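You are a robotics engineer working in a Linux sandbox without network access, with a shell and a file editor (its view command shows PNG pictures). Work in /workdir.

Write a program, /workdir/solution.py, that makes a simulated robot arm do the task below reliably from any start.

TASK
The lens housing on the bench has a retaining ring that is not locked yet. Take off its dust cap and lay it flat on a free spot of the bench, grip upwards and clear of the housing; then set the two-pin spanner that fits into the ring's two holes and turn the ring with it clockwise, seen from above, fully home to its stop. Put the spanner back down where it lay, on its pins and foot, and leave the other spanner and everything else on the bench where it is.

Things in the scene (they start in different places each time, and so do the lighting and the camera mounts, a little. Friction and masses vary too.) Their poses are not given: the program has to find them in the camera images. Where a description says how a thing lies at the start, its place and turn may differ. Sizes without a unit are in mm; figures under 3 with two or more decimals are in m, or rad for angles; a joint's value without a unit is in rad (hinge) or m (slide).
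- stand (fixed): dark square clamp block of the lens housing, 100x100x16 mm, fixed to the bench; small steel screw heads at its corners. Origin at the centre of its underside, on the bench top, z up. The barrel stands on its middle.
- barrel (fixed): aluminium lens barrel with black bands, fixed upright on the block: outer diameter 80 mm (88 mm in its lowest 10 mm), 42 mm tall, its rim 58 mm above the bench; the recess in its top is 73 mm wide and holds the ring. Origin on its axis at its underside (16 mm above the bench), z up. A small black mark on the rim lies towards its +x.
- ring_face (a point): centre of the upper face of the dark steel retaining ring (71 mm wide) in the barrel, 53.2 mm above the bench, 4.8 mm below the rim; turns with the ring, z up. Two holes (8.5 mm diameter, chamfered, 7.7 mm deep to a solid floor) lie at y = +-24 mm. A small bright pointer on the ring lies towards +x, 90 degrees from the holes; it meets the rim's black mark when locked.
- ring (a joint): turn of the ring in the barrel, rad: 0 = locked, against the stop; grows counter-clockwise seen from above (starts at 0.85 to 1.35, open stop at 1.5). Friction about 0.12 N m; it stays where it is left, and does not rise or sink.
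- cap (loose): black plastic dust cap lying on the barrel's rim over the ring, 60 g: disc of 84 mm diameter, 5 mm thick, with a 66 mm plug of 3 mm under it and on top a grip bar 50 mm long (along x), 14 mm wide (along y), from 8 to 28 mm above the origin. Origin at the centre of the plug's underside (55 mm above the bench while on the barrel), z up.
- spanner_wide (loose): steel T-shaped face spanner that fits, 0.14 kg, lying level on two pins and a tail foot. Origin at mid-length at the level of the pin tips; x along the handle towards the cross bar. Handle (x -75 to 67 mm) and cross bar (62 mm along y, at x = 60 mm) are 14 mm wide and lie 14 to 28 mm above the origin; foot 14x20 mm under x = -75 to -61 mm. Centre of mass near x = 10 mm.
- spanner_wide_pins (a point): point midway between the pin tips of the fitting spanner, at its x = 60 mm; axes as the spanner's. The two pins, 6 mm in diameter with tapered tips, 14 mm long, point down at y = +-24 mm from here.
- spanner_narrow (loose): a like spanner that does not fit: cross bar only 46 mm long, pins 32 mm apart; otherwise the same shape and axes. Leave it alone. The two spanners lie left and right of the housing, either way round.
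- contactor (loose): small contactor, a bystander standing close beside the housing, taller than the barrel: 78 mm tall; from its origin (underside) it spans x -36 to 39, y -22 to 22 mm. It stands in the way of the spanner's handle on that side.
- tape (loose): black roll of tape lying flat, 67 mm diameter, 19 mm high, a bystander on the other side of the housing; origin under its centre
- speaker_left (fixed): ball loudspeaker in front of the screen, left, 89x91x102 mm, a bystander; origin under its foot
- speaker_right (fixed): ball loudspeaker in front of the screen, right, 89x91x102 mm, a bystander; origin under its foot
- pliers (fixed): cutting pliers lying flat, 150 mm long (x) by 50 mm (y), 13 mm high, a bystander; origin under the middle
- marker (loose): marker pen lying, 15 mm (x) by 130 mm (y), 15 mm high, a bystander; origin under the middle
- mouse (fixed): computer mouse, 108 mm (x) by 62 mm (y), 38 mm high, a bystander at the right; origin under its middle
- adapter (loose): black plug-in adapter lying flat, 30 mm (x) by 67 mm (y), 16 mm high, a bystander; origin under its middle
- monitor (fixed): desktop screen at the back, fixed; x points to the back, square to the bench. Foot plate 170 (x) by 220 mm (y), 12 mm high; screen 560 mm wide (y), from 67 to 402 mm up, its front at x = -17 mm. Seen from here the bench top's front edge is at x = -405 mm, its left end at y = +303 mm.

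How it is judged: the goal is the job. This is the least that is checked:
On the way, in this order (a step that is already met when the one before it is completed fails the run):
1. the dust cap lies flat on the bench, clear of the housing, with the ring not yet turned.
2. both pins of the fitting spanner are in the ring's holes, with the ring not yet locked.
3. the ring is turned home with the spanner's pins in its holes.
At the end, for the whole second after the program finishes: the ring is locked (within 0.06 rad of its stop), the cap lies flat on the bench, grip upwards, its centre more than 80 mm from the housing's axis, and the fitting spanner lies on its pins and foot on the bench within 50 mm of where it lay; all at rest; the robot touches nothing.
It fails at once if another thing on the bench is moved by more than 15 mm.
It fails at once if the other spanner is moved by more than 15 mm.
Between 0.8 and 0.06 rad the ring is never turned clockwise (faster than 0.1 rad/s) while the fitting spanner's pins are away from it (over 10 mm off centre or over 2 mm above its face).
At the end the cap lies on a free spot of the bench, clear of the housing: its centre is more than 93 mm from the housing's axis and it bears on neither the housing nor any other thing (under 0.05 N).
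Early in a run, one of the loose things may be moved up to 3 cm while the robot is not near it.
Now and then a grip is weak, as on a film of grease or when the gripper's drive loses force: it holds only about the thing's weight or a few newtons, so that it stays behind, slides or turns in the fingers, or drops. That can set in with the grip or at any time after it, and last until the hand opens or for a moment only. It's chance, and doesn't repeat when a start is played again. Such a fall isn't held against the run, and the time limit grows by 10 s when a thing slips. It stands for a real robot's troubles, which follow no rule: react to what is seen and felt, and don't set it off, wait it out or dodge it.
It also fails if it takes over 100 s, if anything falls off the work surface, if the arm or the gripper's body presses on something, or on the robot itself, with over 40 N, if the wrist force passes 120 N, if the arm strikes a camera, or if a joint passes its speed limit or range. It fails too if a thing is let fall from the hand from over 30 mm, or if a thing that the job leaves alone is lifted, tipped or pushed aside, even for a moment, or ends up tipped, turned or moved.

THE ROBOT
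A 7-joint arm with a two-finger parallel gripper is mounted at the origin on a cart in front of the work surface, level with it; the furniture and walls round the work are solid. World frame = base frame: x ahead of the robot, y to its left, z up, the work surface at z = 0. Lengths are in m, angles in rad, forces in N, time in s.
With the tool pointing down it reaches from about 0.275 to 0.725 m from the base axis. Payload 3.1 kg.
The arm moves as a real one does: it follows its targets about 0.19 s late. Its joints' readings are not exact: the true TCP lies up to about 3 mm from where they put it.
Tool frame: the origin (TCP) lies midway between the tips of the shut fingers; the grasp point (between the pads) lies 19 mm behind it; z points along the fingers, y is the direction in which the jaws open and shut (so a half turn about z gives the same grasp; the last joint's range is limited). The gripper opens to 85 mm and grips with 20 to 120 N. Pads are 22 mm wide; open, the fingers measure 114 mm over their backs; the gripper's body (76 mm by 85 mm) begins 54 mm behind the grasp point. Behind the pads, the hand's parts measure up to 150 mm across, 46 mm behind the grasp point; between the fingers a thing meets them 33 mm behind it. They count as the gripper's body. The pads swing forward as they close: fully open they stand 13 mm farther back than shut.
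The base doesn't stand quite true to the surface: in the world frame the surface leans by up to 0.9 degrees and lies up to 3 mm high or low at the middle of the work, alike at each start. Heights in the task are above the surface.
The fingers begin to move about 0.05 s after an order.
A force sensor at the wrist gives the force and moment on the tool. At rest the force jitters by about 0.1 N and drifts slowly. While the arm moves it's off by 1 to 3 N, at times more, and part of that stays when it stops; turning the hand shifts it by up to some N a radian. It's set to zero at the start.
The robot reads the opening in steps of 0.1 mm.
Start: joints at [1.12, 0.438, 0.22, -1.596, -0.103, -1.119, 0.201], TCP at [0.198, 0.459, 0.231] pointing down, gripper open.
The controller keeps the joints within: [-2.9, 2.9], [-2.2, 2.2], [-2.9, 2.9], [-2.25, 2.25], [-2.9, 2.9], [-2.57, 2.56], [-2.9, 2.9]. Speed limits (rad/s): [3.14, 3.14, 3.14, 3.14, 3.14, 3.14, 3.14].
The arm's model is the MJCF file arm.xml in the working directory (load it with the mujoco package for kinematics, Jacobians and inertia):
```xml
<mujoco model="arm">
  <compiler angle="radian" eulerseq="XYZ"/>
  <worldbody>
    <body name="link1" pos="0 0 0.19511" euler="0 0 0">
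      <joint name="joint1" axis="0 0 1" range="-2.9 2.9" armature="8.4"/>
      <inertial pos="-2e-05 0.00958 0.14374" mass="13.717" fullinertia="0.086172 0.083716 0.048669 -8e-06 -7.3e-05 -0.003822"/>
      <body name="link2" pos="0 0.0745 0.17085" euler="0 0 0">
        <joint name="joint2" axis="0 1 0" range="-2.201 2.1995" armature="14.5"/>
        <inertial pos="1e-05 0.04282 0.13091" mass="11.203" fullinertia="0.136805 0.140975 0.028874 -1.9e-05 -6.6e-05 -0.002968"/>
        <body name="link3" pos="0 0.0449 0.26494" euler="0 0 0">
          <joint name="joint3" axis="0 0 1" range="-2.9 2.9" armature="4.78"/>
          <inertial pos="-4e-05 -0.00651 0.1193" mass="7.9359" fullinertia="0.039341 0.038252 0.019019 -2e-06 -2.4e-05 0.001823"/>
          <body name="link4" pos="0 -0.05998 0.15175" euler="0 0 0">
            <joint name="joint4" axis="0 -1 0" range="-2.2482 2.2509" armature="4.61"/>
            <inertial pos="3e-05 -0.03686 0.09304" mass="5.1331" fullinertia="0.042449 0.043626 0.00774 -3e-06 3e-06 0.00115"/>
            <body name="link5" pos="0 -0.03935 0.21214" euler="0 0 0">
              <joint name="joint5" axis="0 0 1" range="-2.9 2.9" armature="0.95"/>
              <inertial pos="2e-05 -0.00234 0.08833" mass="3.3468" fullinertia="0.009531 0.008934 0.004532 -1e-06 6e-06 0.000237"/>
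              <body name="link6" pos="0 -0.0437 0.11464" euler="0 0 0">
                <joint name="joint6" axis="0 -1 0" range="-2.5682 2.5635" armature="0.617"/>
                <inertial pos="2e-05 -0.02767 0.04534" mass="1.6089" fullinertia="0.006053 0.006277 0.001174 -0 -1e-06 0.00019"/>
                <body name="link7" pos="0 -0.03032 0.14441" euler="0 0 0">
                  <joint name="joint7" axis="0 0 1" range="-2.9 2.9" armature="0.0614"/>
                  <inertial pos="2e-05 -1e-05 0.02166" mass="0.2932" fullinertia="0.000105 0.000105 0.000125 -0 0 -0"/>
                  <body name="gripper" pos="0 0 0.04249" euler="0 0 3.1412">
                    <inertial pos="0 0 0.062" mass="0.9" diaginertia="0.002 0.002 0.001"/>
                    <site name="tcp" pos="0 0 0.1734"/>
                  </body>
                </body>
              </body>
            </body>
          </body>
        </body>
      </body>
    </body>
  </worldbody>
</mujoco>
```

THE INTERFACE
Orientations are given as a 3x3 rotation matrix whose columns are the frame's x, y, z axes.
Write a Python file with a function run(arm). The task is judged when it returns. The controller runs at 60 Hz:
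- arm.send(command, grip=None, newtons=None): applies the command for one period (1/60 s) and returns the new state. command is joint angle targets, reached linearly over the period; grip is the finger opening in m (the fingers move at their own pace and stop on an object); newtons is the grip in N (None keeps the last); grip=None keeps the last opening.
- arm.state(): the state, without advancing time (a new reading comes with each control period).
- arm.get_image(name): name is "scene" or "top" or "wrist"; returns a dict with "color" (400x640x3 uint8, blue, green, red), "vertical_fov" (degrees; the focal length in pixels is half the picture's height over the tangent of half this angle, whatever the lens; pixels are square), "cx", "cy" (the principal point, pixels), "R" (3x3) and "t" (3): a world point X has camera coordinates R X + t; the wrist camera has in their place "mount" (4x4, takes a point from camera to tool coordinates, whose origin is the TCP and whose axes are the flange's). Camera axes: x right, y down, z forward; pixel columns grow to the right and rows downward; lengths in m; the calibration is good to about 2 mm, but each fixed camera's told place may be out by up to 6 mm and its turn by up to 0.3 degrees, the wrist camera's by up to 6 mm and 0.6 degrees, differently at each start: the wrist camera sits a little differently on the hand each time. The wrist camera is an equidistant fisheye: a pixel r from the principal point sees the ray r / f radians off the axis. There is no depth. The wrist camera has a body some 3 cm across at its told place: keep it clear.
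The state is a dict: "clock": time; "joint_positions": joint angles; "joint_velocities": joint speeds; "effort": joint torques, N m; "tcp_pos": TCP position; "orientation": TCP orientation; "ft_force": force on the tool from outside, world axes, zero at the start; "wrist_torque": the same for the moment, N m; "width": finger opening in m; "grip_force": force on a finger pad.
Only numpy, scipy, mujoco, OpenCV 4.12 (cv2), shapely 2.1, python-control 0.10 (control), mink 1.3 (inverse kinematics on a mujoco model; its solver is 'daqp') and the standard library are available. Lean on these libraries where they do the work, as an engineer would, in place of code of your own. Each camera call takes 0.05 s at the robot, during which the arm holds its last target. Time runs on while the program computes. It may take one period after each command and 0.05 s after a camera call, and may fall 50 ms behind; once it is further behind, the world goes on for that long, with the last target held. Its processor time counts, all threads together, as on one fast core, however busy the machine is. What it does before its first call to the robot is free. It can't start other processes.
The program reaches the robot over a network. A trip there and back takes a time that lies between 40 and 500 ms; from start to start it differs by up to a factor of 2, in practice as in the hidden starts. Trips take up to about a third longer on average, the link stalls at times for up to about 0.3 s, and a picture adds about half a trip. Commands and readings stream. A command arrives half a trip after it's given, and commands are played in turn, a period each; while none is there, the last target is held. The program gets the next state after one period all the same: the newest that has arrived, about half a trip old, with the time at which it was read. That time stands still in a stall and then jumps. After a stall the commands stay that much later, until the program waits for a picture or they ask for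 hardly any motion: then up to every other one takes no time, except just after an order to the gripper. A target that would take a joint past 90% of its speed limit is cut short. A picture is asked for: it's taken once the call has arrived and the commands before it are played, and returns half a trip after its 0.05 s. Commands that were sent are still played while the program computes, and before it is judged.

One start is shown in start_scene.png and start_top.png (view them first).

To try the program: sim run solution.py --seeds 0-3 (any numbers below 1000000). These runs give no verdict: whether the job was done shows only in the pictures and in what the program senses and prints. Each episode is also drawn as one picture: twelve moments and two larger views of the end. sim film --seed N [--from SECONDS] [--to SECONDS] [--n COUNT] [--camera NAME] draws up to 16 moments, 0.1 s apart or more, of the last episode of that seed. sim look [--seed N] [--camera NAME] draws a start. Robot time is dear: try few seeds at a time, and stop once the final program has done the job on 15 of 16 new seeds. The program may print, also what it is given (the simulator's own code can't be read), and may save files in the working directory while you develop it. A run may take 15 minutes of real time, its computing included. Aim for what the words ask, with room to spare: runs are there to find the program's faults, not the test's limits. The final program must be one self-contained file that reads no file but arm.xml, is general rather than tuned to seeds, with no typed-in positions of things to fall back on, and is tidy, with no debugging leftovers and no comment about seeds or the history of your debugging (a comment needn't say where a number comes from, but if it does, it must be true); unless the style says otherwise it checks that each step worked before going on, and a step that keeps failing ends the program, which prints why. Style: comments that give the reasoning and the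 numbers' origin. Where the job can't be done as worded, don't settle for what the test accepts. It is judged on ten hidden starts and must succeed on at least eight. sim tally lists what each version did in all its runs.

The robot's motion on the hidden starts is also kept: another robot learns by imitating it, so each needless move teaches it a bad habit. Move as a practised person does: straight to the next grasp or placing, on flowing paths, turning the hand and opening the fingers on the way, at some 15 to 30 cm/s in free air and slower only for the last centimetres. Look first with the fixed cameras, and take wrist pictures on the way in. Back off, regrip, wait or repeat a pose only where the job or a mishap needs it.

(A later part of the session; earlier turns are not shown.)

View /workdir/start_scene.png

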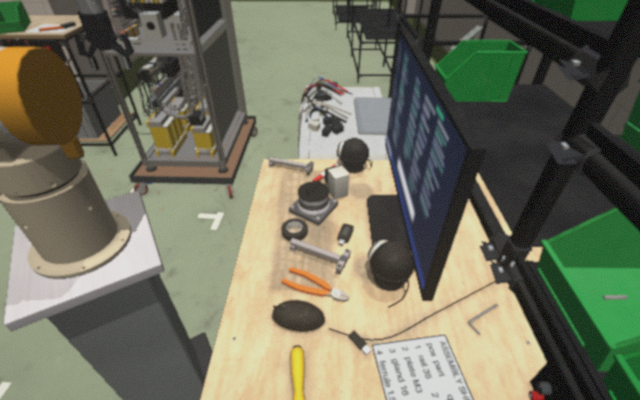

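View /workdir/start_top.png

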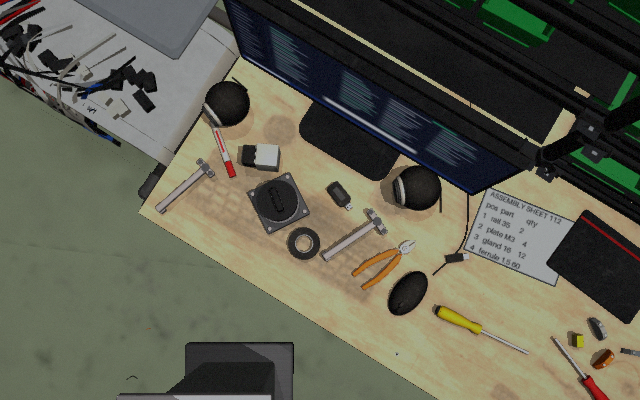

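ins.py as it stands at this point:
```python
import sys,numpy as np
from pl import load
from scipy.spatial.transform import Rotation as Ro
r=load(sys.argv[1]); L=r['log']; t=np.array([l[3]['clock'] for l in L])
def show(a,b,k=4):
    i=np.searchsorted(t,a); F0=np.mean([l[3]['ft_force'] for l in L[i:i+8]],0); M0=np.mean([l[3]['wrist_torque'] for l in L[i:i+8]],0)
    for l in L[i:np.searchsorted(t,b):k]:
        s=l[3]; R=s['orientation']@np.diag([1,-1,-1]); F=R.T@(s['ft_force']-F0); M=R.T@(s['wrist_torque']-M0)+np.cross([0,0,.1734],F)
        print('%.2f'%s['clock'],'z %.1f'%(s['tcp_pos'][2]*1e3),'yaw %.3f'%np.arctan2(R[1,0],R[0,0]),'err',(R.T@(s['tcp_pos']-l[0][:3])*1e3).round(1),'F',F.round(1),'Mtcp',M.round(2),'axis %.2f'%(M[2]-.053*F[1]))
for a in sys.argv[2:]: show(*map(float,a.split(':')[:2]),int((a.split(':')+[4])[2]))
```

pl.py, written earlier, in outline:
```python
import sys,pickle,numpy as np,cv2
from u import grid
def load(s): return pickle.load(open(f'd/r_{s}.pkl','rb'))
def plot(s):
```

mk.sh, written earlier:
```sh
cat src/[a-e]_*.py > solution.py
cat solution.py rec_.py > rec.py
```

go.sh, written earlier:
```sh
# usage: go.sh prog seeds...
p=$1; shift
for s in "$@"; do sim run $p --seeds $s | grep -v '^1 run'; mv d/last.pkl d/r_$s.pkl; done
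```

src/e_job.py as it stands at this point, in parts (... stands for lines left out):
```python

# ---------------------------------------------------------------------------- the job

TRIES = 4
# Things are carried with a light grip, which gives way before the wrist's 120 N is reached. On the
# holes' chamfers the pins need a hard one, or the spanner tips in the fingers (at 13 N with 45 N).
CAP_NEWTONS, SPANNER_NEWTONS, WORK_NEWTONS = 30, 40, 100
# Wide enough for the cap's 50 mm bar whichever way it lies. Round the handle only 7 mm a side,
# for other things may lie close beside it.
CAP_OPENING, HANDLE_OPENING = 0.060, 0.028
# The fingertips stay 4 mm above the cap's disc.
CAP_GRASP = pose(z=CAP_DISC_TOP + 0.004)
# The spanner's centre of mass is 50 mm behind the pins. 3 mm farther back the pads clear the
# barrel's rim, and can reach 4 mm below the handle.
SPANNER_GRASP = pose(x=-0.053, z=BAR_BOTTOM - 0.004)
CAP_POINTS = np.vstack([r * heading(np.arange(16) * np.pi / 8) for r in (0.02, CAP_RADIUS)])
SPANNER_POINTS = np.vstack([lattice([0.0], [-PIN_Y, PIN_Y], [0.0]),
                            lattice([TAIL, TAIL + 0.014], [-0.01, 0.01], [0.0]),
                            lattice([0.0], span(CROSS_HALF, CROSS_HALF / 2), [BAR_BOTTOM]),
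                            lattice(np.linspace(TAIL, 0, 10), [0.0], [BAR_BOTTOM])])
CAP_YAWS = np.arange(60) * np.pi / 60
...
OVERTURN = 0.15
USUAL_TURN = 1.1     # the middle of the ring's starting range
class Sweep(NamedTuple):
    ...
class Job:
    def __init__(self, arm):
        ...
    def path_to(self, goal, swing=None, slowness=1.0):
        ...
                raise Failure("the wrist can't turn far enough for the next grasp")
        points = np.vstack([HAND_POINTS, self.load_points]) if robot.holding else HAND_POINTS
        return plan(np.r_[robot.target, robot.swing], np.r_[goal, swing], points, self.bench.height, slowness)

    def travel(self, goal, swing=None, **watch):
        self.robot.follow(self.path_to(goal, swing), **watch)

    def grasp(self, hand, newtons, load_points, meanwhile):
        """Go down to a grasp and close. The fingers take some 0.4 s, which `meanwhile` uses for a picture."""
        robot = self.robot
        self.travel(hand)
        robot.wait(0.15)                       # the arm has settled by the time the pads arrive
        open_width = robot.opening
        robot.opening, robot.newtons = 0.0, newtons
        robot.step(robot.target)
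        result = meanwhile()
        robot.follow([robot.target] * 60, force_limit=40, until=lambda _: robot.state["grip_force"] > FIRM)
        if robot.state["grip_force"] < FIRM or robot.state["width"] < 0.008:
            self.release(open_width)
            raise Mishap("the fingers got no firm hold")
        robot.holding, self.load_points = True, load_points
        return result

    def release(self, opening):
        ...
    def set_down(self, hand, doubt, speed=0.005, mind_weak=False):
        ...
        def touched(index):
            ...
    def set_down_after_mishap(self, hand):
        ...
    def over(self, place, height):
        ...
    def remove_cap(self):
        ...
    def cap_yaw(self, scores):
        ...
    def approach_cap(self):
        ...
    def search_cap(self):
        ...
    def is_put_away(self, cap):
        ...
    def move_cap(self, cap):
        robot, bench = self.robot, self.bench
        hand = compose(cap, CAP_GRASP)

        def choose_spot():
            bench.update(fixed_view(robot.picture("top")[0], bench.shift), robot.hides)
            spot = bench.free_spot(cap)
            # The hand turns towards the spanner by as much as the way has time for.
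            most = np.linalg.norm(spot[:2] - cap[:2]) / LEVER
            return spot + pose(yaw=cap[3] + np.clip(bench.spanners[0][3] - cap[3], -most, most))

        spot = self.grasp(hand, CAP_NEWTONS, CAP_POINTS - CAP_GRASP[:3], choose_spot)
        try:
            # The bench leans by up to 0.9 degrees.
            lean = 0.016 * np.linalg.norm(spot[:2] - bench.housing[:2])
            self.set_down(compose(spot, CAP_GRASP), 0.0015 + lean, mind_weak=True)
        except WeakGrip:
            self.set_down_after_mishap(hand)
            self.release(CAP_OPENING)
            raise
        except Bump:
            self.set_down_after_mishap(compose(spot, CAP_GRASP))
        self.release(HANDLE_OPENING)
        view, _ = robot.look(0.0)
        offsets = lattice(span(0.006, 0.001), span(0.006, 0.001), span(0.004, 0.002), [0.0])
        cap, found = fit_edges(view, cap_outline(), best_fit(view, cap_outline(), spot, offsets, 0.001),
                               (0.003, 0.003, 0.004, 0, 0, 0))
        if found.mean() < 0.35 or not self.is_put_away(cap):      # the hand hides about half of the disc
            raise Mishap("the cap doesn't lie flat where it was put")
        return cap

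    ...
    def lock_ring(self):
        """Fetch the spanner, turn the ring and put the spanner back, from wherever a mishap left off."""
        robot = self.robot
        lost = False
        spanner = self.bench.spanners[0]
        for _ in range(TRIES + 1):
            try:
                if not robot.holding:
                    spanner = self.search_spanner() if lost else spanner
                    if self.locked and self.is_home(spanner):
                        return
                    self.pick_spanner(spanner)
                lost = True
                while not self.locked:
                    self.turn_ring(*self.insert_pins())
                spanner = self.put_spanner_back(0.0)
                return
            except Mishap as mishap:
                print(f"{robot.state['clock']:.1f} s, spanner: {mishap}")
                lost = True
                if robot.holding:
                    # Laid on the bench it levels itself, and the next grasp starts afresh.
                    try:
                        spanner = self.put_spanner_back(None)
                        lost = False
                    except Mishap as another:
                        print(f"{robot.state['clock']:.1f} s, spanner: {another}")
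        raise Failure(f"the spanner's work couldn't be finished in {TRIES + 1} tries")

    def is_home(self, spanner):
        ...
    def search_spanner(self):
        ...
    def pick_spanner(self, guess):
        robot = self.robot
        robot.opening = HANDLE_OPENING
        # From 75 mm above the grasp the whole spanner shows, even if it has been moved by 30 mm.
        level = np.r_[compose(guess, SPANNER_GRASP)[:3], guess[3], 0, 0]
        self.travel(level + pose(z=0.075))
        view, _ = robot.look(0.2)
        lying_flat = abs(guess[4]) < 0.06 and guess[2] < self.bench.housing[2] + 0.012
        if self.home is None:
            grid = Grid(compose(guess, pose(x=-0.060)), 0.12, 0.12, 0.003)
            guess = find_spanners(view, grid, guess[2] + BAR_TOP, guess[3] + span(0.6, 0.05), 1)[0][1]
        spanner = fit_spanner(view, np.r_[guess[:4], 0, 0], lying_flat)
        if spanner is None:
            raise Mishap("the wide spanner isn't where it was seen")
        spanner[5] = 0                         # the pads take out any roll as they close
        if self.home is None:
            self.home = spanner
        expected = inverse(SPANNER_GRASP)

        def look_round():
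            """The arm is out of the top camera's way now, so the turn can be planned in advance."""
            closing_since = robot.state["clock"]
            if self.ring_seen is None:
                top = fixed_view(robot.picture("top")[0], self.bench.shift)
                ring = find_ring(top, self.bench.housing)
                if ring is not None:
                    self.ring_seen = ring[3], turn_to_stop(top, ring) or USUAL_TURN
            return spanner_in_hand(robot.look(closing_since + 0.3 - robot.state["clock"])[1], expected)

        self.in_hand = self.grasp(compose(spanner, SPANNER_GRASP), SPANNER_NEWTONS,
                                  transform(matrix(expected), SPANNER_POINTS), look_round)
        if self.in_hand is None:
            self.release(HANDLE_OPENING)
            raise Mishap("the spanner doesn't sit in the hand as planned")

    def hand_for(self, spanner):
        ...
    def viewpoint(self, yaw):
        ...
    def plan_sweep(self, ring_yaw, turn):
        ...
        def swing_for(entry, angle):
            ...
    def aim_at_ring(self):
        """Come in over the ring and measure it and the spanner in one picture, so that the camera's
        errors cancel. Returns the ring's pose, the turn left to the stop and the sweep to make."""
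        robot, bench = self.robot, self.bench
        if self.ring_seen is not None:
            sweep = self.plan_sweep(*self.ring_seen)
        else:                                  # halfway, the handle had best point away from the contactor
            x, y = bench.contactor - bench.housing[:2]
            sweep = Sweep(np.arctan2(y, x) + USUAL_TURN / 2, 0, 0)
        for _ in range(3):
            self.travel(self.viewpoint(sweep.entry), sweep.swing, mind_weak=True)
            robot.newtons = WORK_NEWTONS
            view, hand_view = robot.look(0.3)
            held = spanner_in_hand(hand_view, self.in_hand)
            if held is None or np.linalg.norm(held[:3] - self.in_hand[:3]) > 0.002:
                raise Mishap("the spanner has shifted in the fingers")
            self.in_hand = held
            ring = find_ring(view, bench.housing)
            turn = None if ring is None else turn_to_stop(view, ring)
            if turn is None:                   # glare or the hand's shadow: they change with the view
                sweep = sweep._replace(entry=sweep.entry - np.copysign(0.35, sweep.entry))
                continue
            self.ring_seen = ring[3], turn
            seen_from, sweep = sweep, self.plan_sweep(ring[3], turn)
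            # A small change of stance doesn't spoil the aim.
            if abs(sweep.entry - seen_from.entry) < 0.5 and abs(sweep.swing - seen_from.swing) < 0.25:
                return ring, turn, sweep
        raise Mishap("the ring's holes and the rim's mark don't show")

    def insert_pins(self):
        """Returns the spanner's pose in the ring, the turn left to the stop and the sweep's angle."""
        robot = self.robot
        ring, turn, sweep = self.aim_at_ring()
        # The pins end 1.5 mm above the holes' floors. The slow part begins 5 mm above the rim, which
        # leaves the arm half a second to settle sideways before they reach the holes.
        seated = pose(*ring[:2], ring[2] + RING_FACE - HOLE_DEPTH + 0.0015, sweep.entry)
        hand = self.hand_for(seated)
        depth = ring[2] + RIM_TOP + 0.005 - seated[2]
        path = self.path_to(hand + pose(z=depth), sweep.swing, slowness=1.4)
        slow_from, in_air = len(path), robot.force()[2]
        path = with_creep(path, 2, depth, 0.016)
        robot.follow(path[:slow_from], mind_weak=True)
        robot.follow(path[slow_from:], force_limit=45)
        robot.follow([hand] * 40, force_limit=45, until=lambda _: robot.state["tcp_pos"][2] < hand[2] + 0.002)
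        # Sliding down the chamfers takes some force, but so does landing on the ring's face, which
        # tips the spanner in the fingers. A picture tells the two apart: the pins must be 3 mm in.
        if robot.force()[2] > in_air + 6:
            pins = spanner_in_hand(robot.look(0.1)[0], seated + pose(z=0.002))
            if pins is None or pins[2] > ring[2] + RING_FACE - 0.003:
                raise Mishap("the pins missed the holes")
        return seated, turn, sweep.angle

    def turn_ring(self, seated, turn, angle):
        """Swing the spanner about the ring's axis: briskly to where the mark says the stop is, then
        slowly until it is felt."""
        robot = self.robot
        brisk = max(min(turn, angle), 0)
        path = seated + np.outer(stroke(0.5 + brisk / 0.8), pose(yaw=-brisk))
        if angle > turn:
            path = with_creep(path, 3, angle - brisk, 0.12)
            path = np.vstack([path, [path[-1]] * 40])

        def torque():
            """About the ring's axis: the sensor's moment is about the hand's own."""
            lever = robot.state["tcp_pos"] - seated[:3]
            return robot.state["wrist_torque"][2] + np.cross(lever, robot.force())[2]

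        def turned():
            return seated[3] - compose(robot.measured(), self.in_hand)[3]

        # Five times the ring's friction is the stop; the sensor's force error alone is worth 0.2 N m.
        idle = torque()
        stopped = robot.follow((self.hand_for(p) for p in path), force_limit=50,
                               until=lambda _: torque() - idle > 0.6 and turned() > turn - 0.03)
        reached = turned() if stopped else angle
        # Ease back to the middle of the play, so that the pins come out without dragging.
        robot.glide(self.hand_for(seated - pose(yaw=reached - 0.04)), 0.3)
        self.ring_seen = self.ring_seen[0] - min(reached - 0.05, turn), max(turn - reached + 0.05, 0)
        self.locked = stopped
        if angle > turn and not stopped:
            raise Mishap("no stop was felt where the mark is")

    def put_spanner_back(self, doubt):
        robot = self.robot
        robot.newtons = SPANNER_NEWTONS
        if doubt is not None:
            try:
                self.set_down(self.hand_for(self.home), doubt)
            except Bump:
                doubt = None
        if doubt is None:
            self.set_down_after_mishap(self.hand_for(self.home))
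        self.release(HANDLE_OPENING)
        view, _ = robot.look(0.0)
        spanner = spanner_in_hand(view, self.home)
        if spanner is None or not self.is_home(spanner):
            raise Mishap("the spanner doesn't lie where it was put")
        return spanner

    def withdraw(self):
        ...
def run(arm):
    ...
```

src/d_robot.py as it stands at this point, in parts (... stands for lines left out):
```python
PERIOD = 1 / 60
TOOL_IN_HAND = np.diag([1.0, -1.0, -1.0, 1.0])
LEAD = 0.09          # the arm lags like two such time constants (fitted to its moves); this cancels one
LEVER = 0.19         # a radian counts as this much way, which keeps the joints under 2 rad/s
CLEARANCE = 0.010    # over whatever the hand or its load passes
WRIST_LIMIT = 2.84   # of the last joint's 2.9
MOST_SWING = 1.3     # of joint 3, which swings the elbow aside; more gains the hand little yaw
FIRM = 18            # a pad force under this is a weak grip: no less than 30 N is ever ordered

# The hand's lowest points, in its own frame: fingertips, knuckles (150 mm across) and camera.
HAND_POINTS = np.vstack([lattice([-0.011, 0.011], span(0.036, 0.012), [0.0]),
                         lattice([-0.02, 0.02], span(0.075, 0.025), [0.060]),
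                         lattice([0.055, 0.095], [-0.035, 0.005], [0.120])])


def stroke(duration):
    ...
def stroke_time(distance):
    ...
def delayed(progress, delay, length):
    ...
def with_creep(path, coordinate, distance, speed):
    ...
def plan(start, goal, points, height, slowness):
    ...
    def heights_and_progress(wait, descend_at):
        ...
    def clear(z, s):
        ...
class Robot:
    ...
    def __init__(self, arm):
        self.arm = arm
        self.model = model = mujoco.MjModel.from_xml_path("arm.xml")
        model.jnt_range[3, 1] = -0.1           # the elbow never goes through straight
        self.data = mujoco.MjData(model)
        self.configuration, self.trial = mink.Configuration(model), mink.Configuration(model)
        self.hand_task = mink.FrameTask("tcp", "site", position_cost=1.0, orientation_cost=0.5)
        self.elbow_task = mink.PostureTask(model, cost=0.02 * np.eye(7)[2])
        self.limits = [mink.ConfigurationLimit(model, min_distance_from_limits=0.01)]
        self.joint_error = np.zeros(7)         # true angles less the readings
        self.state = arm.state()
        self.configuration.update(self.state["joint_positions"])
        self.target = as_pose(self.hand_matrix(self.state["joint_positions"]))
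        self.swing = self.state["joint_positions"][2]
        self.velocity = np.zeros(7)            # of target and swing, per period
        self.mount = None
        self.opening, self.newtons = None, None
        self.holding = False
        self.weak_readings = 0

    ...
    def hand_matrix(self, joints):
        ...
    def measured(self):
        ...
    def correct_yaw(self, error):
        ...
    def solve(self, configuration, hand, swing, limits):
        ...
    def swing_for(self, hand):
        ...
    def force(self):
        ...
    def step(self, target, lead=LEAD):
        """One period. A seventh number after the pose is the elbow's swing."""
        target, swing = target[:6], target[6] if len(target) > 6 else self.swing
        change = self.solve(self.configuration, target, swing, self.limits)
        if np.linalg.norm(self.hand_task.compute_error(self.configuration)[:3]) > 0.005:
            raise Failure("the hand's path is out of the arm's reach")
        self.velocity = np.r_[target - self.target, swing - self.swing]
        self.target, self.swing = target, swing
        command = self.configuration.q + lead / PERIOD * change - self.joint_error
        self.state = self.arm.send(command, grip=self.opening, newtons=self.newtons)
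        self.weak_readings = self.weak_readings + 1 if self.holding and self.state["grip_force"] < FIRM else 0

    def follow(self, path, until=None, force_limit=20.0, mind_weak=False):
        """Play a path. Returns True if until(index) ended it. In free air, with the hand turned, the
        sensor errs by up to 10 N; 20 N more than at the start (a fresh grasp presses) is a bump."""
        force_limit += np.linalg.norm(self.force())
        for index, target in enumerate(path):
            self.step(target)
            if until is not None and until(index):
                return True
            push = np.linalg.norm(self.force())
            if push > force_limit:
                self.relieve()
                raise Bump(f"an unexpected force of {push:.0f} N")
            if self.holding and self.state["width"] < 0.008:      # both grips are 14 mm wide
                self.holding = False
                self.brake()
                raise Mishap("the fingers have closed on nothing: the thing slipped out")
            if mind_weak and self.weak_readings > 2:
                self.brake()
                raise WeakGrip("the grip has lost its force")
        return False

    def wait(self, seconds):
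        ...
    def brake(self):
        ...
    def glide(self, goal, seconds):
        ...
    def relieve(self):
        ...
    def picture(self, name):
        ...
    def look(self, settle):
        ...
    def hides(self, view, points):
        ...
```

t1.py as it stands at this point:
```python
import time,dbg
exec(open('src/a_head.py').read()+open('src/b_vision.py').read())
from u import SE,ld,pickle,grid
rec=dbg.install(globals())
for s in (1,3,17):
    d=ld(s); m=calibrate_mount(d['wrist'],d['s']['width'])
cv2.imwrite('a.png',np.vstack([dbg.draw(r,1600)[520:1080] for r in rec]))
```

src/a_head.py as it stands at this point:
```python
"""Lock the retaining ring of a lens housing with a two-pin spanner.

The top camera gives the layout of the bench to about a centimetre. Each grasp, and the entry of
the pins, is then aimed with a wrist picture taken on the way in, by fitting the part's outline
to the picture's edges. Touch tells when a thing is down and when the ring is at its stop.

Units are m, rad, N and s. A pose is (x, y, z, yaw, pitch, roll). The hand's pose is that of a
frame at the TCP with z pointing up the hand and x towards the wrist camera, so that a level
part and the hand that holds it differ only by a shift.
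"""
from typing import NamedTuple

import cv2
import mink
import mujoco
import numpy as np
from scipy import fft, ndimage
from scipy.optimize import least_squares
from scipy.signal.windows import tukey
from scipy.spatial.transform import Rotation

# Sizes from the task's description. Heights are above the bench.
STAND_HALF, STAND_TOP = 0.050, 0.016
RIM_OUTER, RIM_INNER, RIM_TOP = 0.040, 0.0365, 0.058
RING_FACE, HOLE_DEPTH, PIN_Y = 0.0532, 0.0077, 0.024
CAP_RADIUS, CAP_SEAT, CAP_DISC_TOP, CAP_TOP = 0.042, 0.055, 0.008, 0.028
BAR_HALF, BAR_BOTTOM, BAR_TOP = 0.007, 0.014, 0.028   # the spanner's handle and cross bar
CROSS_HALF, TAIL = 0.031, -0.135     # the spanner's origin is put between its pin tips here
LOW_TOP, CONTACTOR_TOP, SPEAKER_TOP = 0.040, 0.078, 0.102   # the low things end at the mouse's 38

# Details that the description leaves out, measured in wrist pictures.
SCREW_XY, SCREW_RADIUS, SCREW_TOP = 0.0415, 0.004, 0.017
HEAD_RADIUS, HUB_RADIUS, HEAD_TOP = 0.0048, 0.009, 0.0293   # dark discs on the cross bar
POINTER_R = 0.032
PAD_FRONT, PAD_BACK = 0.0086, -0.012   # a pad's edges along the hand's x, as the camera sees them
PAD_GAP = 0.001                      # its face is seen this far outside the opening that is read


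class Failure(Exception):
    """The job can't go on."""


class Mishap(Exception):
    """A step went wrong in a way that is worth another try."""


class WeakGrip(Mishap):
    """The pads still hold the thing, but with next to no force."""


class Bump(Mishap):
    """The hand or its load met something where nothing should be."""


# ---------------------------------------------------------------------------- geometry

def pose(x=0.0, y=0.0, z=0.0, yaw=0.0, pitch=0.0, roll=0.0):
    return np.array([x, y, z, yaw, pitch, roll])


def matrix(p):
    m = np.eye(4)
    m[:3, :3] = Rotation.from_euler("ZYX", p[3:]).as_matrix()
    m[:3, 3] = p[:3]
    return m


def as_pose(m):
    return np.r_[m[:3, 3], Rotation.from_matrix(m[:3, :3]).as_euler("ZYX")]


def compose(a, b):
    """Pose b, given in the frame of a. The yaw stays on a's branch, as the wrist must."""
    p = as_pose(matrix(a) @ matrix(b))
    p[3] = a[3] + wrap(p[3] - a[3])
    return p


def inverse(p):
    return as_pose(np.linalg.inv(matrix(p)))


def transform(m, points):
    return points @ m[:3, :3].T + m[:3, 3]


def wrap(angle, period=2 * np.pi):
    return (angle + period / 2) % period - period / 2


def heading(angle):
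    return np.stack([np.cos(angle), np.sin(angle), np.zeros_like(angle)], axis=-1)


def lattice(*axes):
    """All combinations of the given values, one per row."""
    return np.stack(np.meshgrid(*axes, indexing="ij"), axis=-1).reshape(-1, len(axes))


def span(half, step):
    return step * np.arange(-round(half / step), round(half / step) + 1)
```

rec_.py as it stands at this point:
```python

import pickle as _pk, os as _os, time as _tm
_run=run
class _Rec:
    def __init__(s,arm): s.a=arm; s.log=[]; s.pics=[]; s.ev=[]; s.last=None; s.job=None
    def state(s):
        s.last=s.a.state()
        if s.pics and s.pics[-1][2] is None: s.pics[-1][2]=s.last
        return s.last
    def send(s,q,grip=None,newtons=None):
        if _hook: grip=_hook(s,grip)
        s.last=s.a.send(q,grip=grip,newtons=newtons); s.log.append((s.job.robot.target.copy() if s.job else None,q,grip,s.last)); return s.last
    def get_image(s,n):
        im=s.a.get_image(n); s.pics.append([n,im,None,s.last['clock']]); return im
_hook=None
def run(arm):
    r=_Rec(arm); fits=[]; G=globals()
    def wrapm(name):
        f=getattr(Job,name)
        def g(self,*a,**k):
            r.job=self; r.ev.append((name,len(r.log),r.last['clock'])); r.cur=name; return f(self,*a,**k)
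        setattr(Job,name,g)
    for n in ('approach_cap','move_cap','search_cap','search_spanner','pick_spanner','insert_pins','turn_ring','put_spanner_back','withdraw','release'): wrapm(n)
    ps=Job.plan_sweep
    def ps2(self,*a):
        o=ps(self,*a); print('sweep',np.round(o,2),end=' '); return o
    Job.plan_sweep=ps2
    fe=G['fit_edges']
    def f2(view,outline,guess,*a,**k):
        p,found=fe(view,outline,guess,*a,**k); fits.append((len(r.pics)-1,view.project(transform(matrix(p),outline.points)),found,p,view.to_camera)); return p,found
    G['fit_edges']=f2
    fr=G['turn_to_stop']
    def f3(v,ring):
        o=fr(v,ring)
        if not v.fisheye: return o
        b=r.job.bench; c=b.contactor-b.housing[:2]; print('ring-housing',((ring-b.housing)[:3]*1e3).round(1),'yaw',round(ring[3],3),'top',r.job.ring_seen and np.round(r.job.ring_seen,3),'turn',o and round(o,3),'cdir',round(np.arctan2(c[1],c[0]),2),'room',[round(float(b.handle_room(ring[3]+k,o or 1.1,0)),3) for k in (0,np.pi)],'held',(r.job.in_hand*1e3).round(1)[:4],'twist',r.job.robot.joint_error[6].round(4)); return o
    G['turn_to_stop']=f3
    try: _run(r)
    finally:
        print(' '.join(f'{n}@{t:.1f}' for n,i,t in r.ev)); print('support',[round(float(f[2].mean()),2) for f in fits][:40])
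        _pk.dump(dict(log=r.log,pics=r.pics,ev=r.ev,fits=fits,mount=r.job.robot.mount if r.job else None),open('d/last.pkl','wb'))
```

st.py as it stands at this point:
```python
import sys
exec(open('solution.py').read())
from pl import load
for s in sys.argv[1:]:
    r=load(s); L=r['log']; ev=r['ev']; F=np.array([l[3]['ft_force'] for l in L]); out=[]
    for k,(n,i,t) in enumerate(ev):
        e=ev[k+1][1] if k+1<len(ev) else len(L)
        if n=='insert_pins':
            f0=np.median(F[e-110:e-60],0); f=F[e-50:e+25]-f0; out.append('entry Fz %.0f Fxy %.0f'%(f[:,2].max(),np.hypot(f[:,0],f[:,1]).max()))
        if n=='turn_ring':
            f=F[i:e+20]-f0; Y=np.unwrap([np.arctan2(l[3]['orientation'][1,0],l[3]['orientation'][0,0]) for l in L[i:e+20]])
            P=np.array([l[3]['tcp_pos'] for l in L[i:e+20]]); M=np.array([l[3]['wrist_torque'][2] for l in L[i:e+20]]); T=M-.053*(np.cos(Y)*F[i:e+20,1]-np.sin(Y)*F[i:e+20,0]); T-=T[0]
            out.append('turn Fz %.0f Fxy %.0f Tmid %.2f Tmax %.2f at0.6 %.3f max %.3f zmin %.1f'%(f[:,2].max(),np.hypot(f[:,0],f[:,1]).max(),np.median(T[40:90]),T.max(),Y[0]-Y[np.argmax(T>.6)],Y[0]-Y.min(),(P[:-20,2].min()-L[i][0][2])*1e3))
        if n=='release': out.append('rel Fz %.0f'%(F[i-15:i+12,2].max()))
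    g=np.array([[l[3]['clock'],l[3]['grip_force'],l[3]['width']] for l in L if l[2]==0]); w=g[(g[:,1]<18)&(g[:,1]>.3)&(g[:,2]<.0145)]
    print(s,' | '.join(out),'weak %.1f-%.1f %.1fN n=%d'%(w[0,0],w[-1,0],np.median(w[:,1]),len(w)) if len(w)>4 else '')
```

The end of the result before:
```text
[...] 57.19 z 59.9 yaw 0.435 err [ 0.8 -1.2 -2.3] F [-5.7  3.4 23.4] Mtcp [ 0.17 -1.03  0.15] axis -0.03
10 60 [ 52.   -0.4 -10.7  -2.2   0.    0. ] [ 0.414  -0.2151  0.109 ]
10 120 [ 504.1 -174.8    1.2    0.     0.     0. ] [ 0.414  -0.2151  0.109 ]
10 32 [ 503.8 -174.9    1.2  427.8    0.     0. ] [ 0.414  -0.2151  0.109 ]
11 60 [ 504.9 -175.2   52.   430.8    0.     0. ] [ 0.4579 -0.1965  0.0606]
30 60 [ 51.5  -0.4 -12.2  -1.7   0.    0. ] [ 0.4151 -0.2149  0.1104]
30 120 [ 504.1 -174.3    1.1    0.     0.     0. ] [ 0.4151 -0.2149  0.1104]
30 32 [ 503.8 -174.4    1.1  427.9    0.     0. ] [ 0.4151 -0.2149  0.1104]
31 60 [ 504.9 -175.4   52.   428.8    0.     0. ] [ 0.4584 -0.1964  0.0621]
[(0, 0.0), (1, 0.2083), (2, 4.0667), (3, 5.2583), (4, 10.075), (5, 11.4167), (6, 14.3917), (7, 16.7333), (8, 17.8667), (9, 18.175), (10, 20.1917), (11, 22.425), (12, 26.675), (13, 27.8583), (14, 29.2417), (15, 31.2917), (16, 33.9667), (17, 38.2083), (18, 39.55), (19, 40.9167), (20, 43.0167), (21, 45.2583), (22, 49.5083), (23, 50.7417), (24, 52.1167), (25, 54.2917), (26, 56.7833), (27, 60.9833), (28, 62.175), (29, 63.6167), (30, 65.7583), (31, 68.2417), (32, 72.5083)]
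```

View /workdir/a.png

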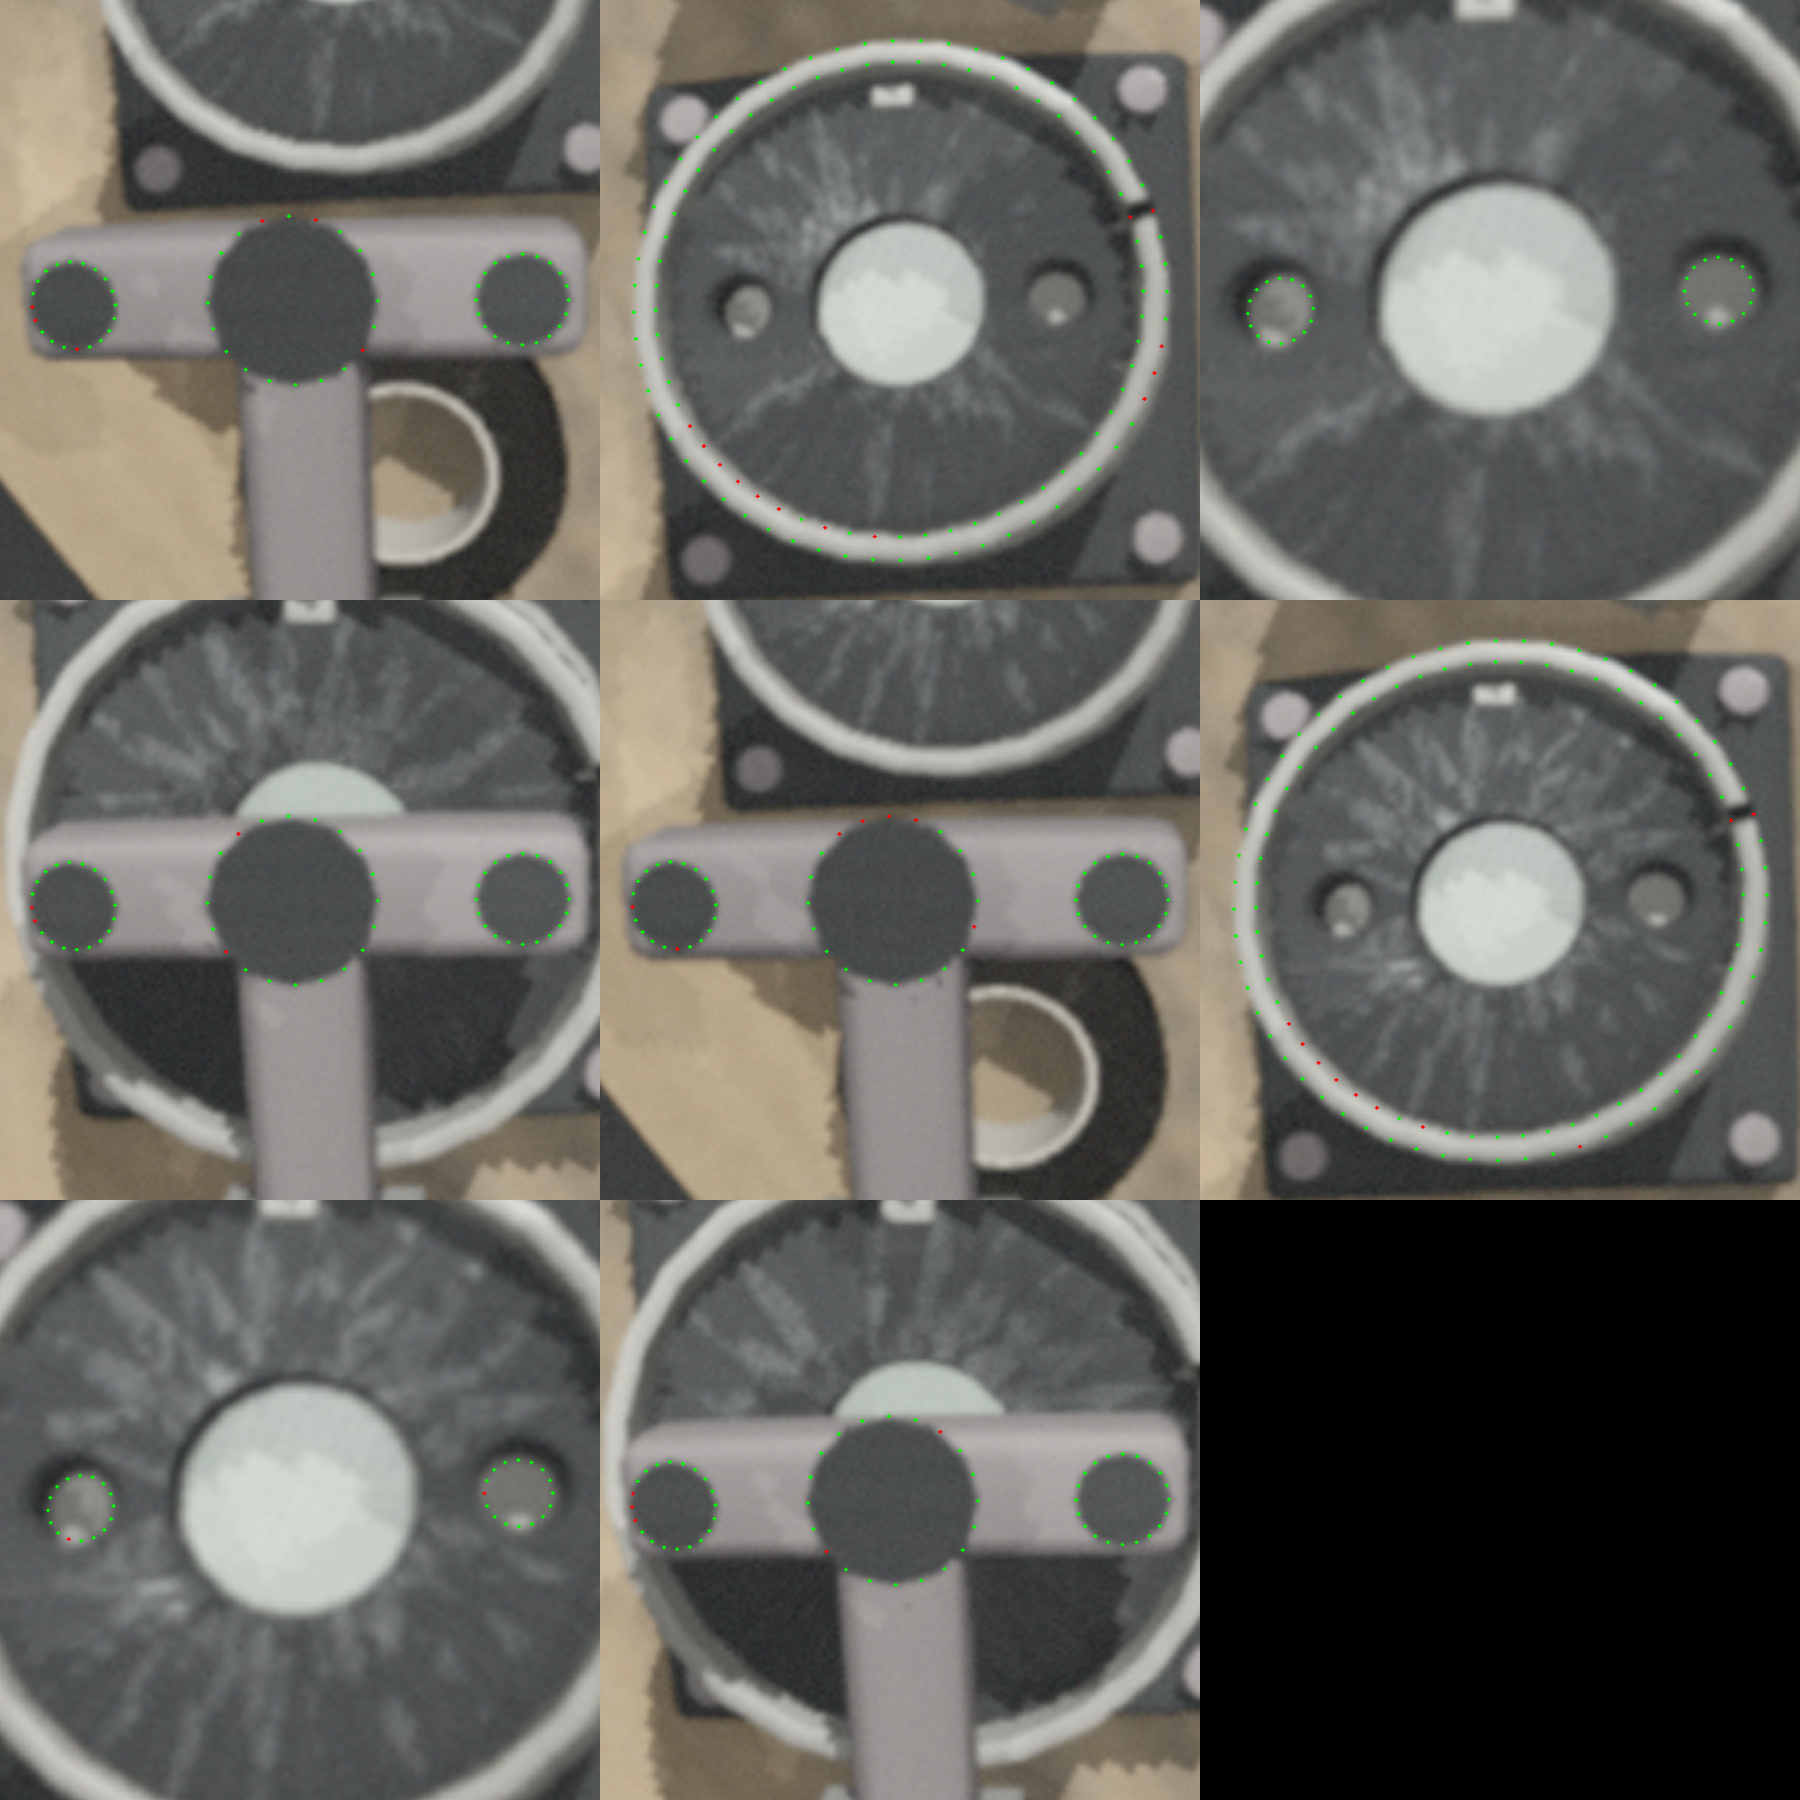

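```bash
cd /workdir; python - <<'E'
s=open('src/e_job.py').read()
a=s.index("    def insert_pins"); b=s.index("    def turn_ring")
s=s[:a]+'''    def insert_pins(self, ring, sweep):
        """Lower the pins into the holes; returns the spanner's pose there."""
        robot = self.robot
        # The pins end 1.5 mm above the holes' floors. They are aimed 0.5 mm short: pressed on a chamfer
        # the spanner tips back, which swings the tips forward, into the hole only from the near side.
        seated = pose(*ring[:2], ring[2] + RING_FACE - HOLE_DEPTH + 0.0015, sweep.entry)
        hand = self.hand_for(compose(seated, pose(x=-0.0005)))
        # The slow part begins 5 mm above the rim, which leaves the arm half a second to settle.
        depth = ring[2] + RIM_TOP + 0.005 - seated[2]
        path = self.path_to(hand + pose(z=depth), sweep.swing, slowness=1.4)
        slow_from, in_air = len(path), robot.force().copy()
        path = with_creep(path, 2, depth, 0.016)
        robot.follow(path[:slow_from], mind_weak=True)

        def feel_the_way():
            """Slow joints stick, which leaves the hand up to 2 mm to the side: trim that off. And give
            way to the chamfers' push, slowly enough (0.4 mm/s a newton) for the readings' delay."""
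            trim, give = np.zeros(2), np.zeros(2)
            for target in np.vstack([path[slow_from:], [path[-1]] * 120]):
                off = robot.state["tcp_pos"][:2] - hand[:2] - give
                if np.linalg.norm(off) < 0.0025:               # beyond that it is still arriving
                    trim += (-0.7 * off - trim) * PERIOD / 0.1
                push = robot.force() - in_air
                if push[2] > 4:
                    give = np.clip(give + 0.0004 * PERIOD * push[:2], -0.003, 0.003)
                yield target[:6] + pose(*(trim + give))

        def is_in(index):
            down = index >= len(path) - slow_from and robot.state["tcp_pos"][2] < hand[2] + 0.0015
            return down and robot.force()[2] < in_air[2] + 6

        # Pins that land on the ring's face tip the spanner in the fingers and keep pressing. They also
        # press on the holes' floors if those are higher than thought, so a picture decides.
        if not robot.follow(feel_the_way(), until=is_in, force_limit=45):
            pins = spanner_in_hand(robot.look(0.0)[0], seated + pose(z=0.002))
            if pins is None or pins[2] > ring[2] + RING_FACE - 0.004:
                raise Mishap("the pins missed the holes")
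        return seated

'''+s[b:]
s=s.replace('''        path = seated + np.outer(stroke(0.5 + brisk / 0.8), pose(yaw=-brisk))
''','''        start = compose(robot.target, self.in_hand)            # a little off the axis after feeling its way in
        path = start + np.outer(stroke(0.5 + brisk / 0.8), seated - pose(yaw=brisk) - start)
''')
s=s.replace('''                while not self.locked:
                    self.turn_ring(*self.insert_pins())
''','''                while not self.locked:
                    ring, turn, sweep = self.aim_at_ring()
                    # After a mishap the pointer may be found at the mark already.
                    self.locked = turn < 0.02 or self.turn_ring(self.insert_pins(ring, sweep), turn, sweep.angle)
''')
s=s.replace('''        self.locked = stopped
        if angle > turn and not stopped:
            raise Mishap("no stop was felt where the mark is")
''','''        if angle > turn and not stopped:
            raise Mishap("no stop was felt where the mark is")
        return stopped
''').replace('''slowly until it is felt."""''','''slowly until it is felt. Returns whether it was."""''')
s=s.replace('''                if robot.holding:
                    # Laid''','''                if robot.holding and (isinstance(mishap, Slip) or robot.weak_readings):
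                    # Laid''')
s=s.replace('raise Mishap("the spanner has shifted','raise Slip("the spanner has shifted').replace("except WeakGrip","except Slip")
s=s.replace("def grasp(self, hand, newtons, load_points, meanwhile)","def grasp(self, hand, grip, load_points, meanwhile)")
s=s.replace("robot.opening, robot.newtons = 0.0, newtons","robot.opening, robot.newtons, robot.least_newtons = 0.0, *grip").replace("> FIRM","> grip.least").replace("< FIRM","< grip.least")
s=s.replace("self.grasp(hand, CAP_NEWTONS","self.grasp(hand, CAP_GRIP").replace("SPANNER_GRASP), SPANNER_NEWTONS","SPANNER_GRASP), SPANNER_GRIP").replace("robot.newtons = SPANNER_NEWTONS","robot.newtons = SPANNER_GRIP.newtons")
a=s.index("# Things are carried"); b=s.index("# Wide enough")
s=s[:a]+'''# Things are carried with a light grip, which gives way before the wrist's 120 N is reached. The
# cap (0.6 N) is still safe in a much weaker one; the spanner has work to do.
CAP_GRIP, SPANNER_GRIP = Grip(newtons=30, least=4), Grip(newtons=40, least=18)
WORK_NEWTONS = 100   # in the ring; in a light grip the chamfers' push tips the spanner
'''+s[b:]
s=s.replace("TRIES = 4\n",'''class Grip(NamedTuple):
    newtons: float   # as ordered
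    least: float     # a pad force under this is too weak to go on with


TRIES = 4
''')
open('src/e_job.py','w').write(s)
s=open('src/d_robot.py').read()
s=s.replace("FIRM = 18            # a pad force under this is a weak grip: no less than 30 N is ever ordered\n","").replace("raise WeakGrip","raise Slip")
s=s.replace('''        self.weak_readings = self.weak_readings + 1 if self.holding and self.state["grip_force"] < FIRM else 0''','''        weak = self.holding and self.state["grip_force"] < self.least_newtons
        self.weak_readings = self.weak_readings + 1 if weak else 0''').replace("self.opening, self.newtons = None, None","self.opening, self.newtons, self.least_newtons = None, None, 0")
open('src/d_robot.py','w').write(s)
s=open('src/a_head.py').read()
s=s.replace('''class WeakGrip(Mishap):
    """The pads still hold the thing, but with next to no force."""''','''class Slip(Mishap):
    """The thing is still between the pads, but they have lost their force or it has shifted."""''')
open('src/a_head.py','w').write(s)
s=open('rec_.py').read()
s=s.replace("'insert_pins',","'aim_at_ring','insert_pins',")
open('rec_.py','w').write(s)
E
sh mk.sh; sh go.sh rec.py 25 1; python st.py 25 1; python ins.py 25 $(python -c "
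from pl import load
t=[e[2] for e in load(25)['ev'] if e[0]=='insert_pins'][0]; print(f'{t+.7}:{t+2.6}:5')")
```

```text
seed 25: ran (25.71 s, 0.28 s of it while the program computed)
  peaks (forces smoothed over 0.04 s; joint_speed as a share of its limit): {'wrist_N': 33.29, 'joint_speed': 0.65}
  printed:
    sweep [0.42 1.38 0.  ] ring-housing [1.2 0.8 2. ] yaw 0.427 top [0.421 1.233] turn 1.247 cdir 0.37 room [0.083, -0.007] held [ 52.   -0.4 -10.6  -2. ] twist 0.0081
    sweep [0.43 1.4  0.  ] done: cap on the bench, ring at its stop, spanner back in its place
    approach_cap@0.7 move_cap@4.4 release@8.8 pick_spanner@9.5 aim_at_ring@13.2 insert_pins@15.3 turn_ring@18.2 put_spanner_back@21.3 release@23.2 withdraw@23.6
    support [1.0, 0.97, 0.54, 0.78, 0.61, 0.9, 0.74, 1.0, 0.93, 0.9, 0.91, 1.0, 0.98]
seed 25 drawn, picture: /workdir/pics/film_31_25.png
seed 1: ran (23.77 s, 0.38 s of it while the program computed)
  peaks (forces smoothed over 0.04 s; joint_speed as a share of its limit): {'wrist_N': 19.71, 'joint_speed': 0.51}
  printed:
    sweep [-1.13  1.22  0.  ] ring-housing [0.7 0.1 1. ] yaw 5.148 top [5.151 1.067] turn 1.047 cdir -2.56 room [0.071, -0.005] held [ 52.9  -0.2 -10.7   4.4] twist 0.0142
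    sweep [-1.14  1.2   0.  ] done: cap on the bench, ring at its stop, spanner back in its place
    approach_cap@0.8 move_cap@4.2 release@8.2 pick_spanner@8.7 aim_at_ring@11.8 insert_pins@14.3 turn_ring@16.1 put_spanner_back@19.1 release@21.2 withdraw@21.7
    support [0.98, 0.99, 0.67, 0.81, 0.75, 0.91, 0.97, 1.0, 0.68, 0.83, 0.97, 0.88, 0.88]
seed 1 drawn, picture: /workdir/pics/film_32_1.png
25 rel Fz 11 | entry Fz 19 Fxy 4 | turn Fz 9 Fxy 15 Tmid 0.23 Tmax 1.42 at0.6 1.319 max 1.352 zmin -2.2 | rel Fz 1 
1 rel Fz 15 | entry Fz 2 Fxy 2 | turn Fz 11 Fxy 7 Tmid 0.14 Tmax 1.32 at0.6 1.128 max 1.155 zmin -1.4 | rel Fz 1 
15.99 z 91.2 yaw 0.437 err [-17.    1.4  18.7] F [-1.2 -0.7 -0.2] Mtcp [ 0.14 -0.18  0.  ] axis 0.04
16.07 z 83.8 yaw 0.438 err [-9.4  1.5 12.8] F [0.1 0.2 0.3] Mtcp [-0.05 -0.02 -0.  ] axis -0.01
16.14 z 77.6 yaw 0.439 err [-4.1  1.4  8. ] F [ 0.8 -0.1 -0.3] Mtcp [-0.01  0.09 -0.  ] axis 0.00
16.22 z 73.5 yaw 0.439 err [-2.2  1.6  5.3] F [0.5 0.1 0.1] Mtcp [-0.04  0.06 -0.01] axis -0.01
16.33 z 71.0 yaw 0.438 err [-1.5  1.1  4.1] F [-0.   0.2  0. ] Mtcp [-0.06  0.03  0.  ] axis -0.01
16.41 z 70.5 yaw 0.438 err [-0.5  0.2  4.9] F [0.1 0.2 0.4] Mtcp [-0.04  0.04  0.  ] axis -0.01
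16.48 z 69.5 yaw 0.437 err [-0.  -0.3  5.2] F [0.1 0.2 0.6] Mtcp [-0.04  0.05  0.01] axis -0.00
16.57 z 67.6 yaw 0.437 err [ 0.4 -0.6  4.7] F [ 0.7  0.1 -0.2] Mtcp [-0.04  0.14 -0.01] axis -0.02
16.65 z 66.4 yaw 0.437 err [ 0.9 -1.1  4.9] F [0.4 0.4 0. ] Mtcp [-0.08  0.1  -0.  ] axis -0.02
16.75 z 65.4 yaw 0.437 err [ 2.  -2.   5.1] F [-0.  -0.1  0.9] Mtcp [ 0.    0.02 -0.01] axis -0.01
16.82 z 64.5 yaw 0.437 err [ 2.8 -2.8  5.6] F [-0.4  0.5  2. ] Mtcp [-0.05 -0.03  0.01] axis -0.02
16.89 z 63.4 yaw 0.437 err [ 2.5 -2.6  4.9] F [0.5 0.4 1.5] Mtcp [-0.12  0.1  -0.01] axis -0.03
16.98 z 62.1 yaw 0.437 err [ 2.3 -2.6  3.6] F [ 0.5 -0.1  9.3] Mtcp [-0.05 -0.39 -0.01] axis -0.00
17.07 z 61.1 yaw 0.437 err [ 1.9 -2.6  2.6] F [ 0.1  0.3 15.3] Mtcp [-0.05 -0.65  0.  ] axis -0.02
17.15 z 60.5 yaw 0.437 err [ 1.7 -2.6  2. ] F [-0.9  0.7 18.9] Mtcp [-0.04 -0.89  0.01] axis -0.03
17.25 z 60.4 yaw 0.437 err [ 1.8 -2.6  1.9] F [-0.8  0.5 18.7] Mtcp [-0.02 -0.84  0.01] axis -0.02
17.32 z 60.4 yaw 0.437 err [ 1.8 -2.6  1.9] F [-0.9  0.6 18.6] Mtcp [-0.03 -0.84  0.01] axis -0.02
17.41 z 60.4 yaw 0.437 err [ 1.9 -2.6  1.9] F [-0.8  0.6 18.9] Mtcp [-0.02 -0.85  0.02] axis -0.01
17.48 z 60.4 yaw 0.437 err [ 1.9 -2.7  1.9] F [-0.9  0.6 18.8] Mtcp [-0.01 -0.84  0.01] axis -0.02
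17.58 z 60.4 yaw 0.437 err [ 2.  -2.7  1.9] F [-0.8  0.6 18.8] Mtcp [-0.   -0.84  0.01] axis -0.02
17.66 z 60.4 yaw 0.437 err [ 2.1 -2.7  1.9] F [-0.8  0.6 18.8] Mtcp [-0.02 -0.83  0.02] axis -0.01
17.73 z 60.4 yaw 0.437 err [ 2.2 -2.7  1.9] F [-0.8  0.6 18.8] Mtcp [-0.02 -0.83  0.02] axis -0.02
17.82 z 60.3 yaw 0.437 err [ 2.2 -2.7  1.8] F [-0.5  0.2 19.3] Mtcp [-0.   -0.85  0.  ] axis -0.01
```

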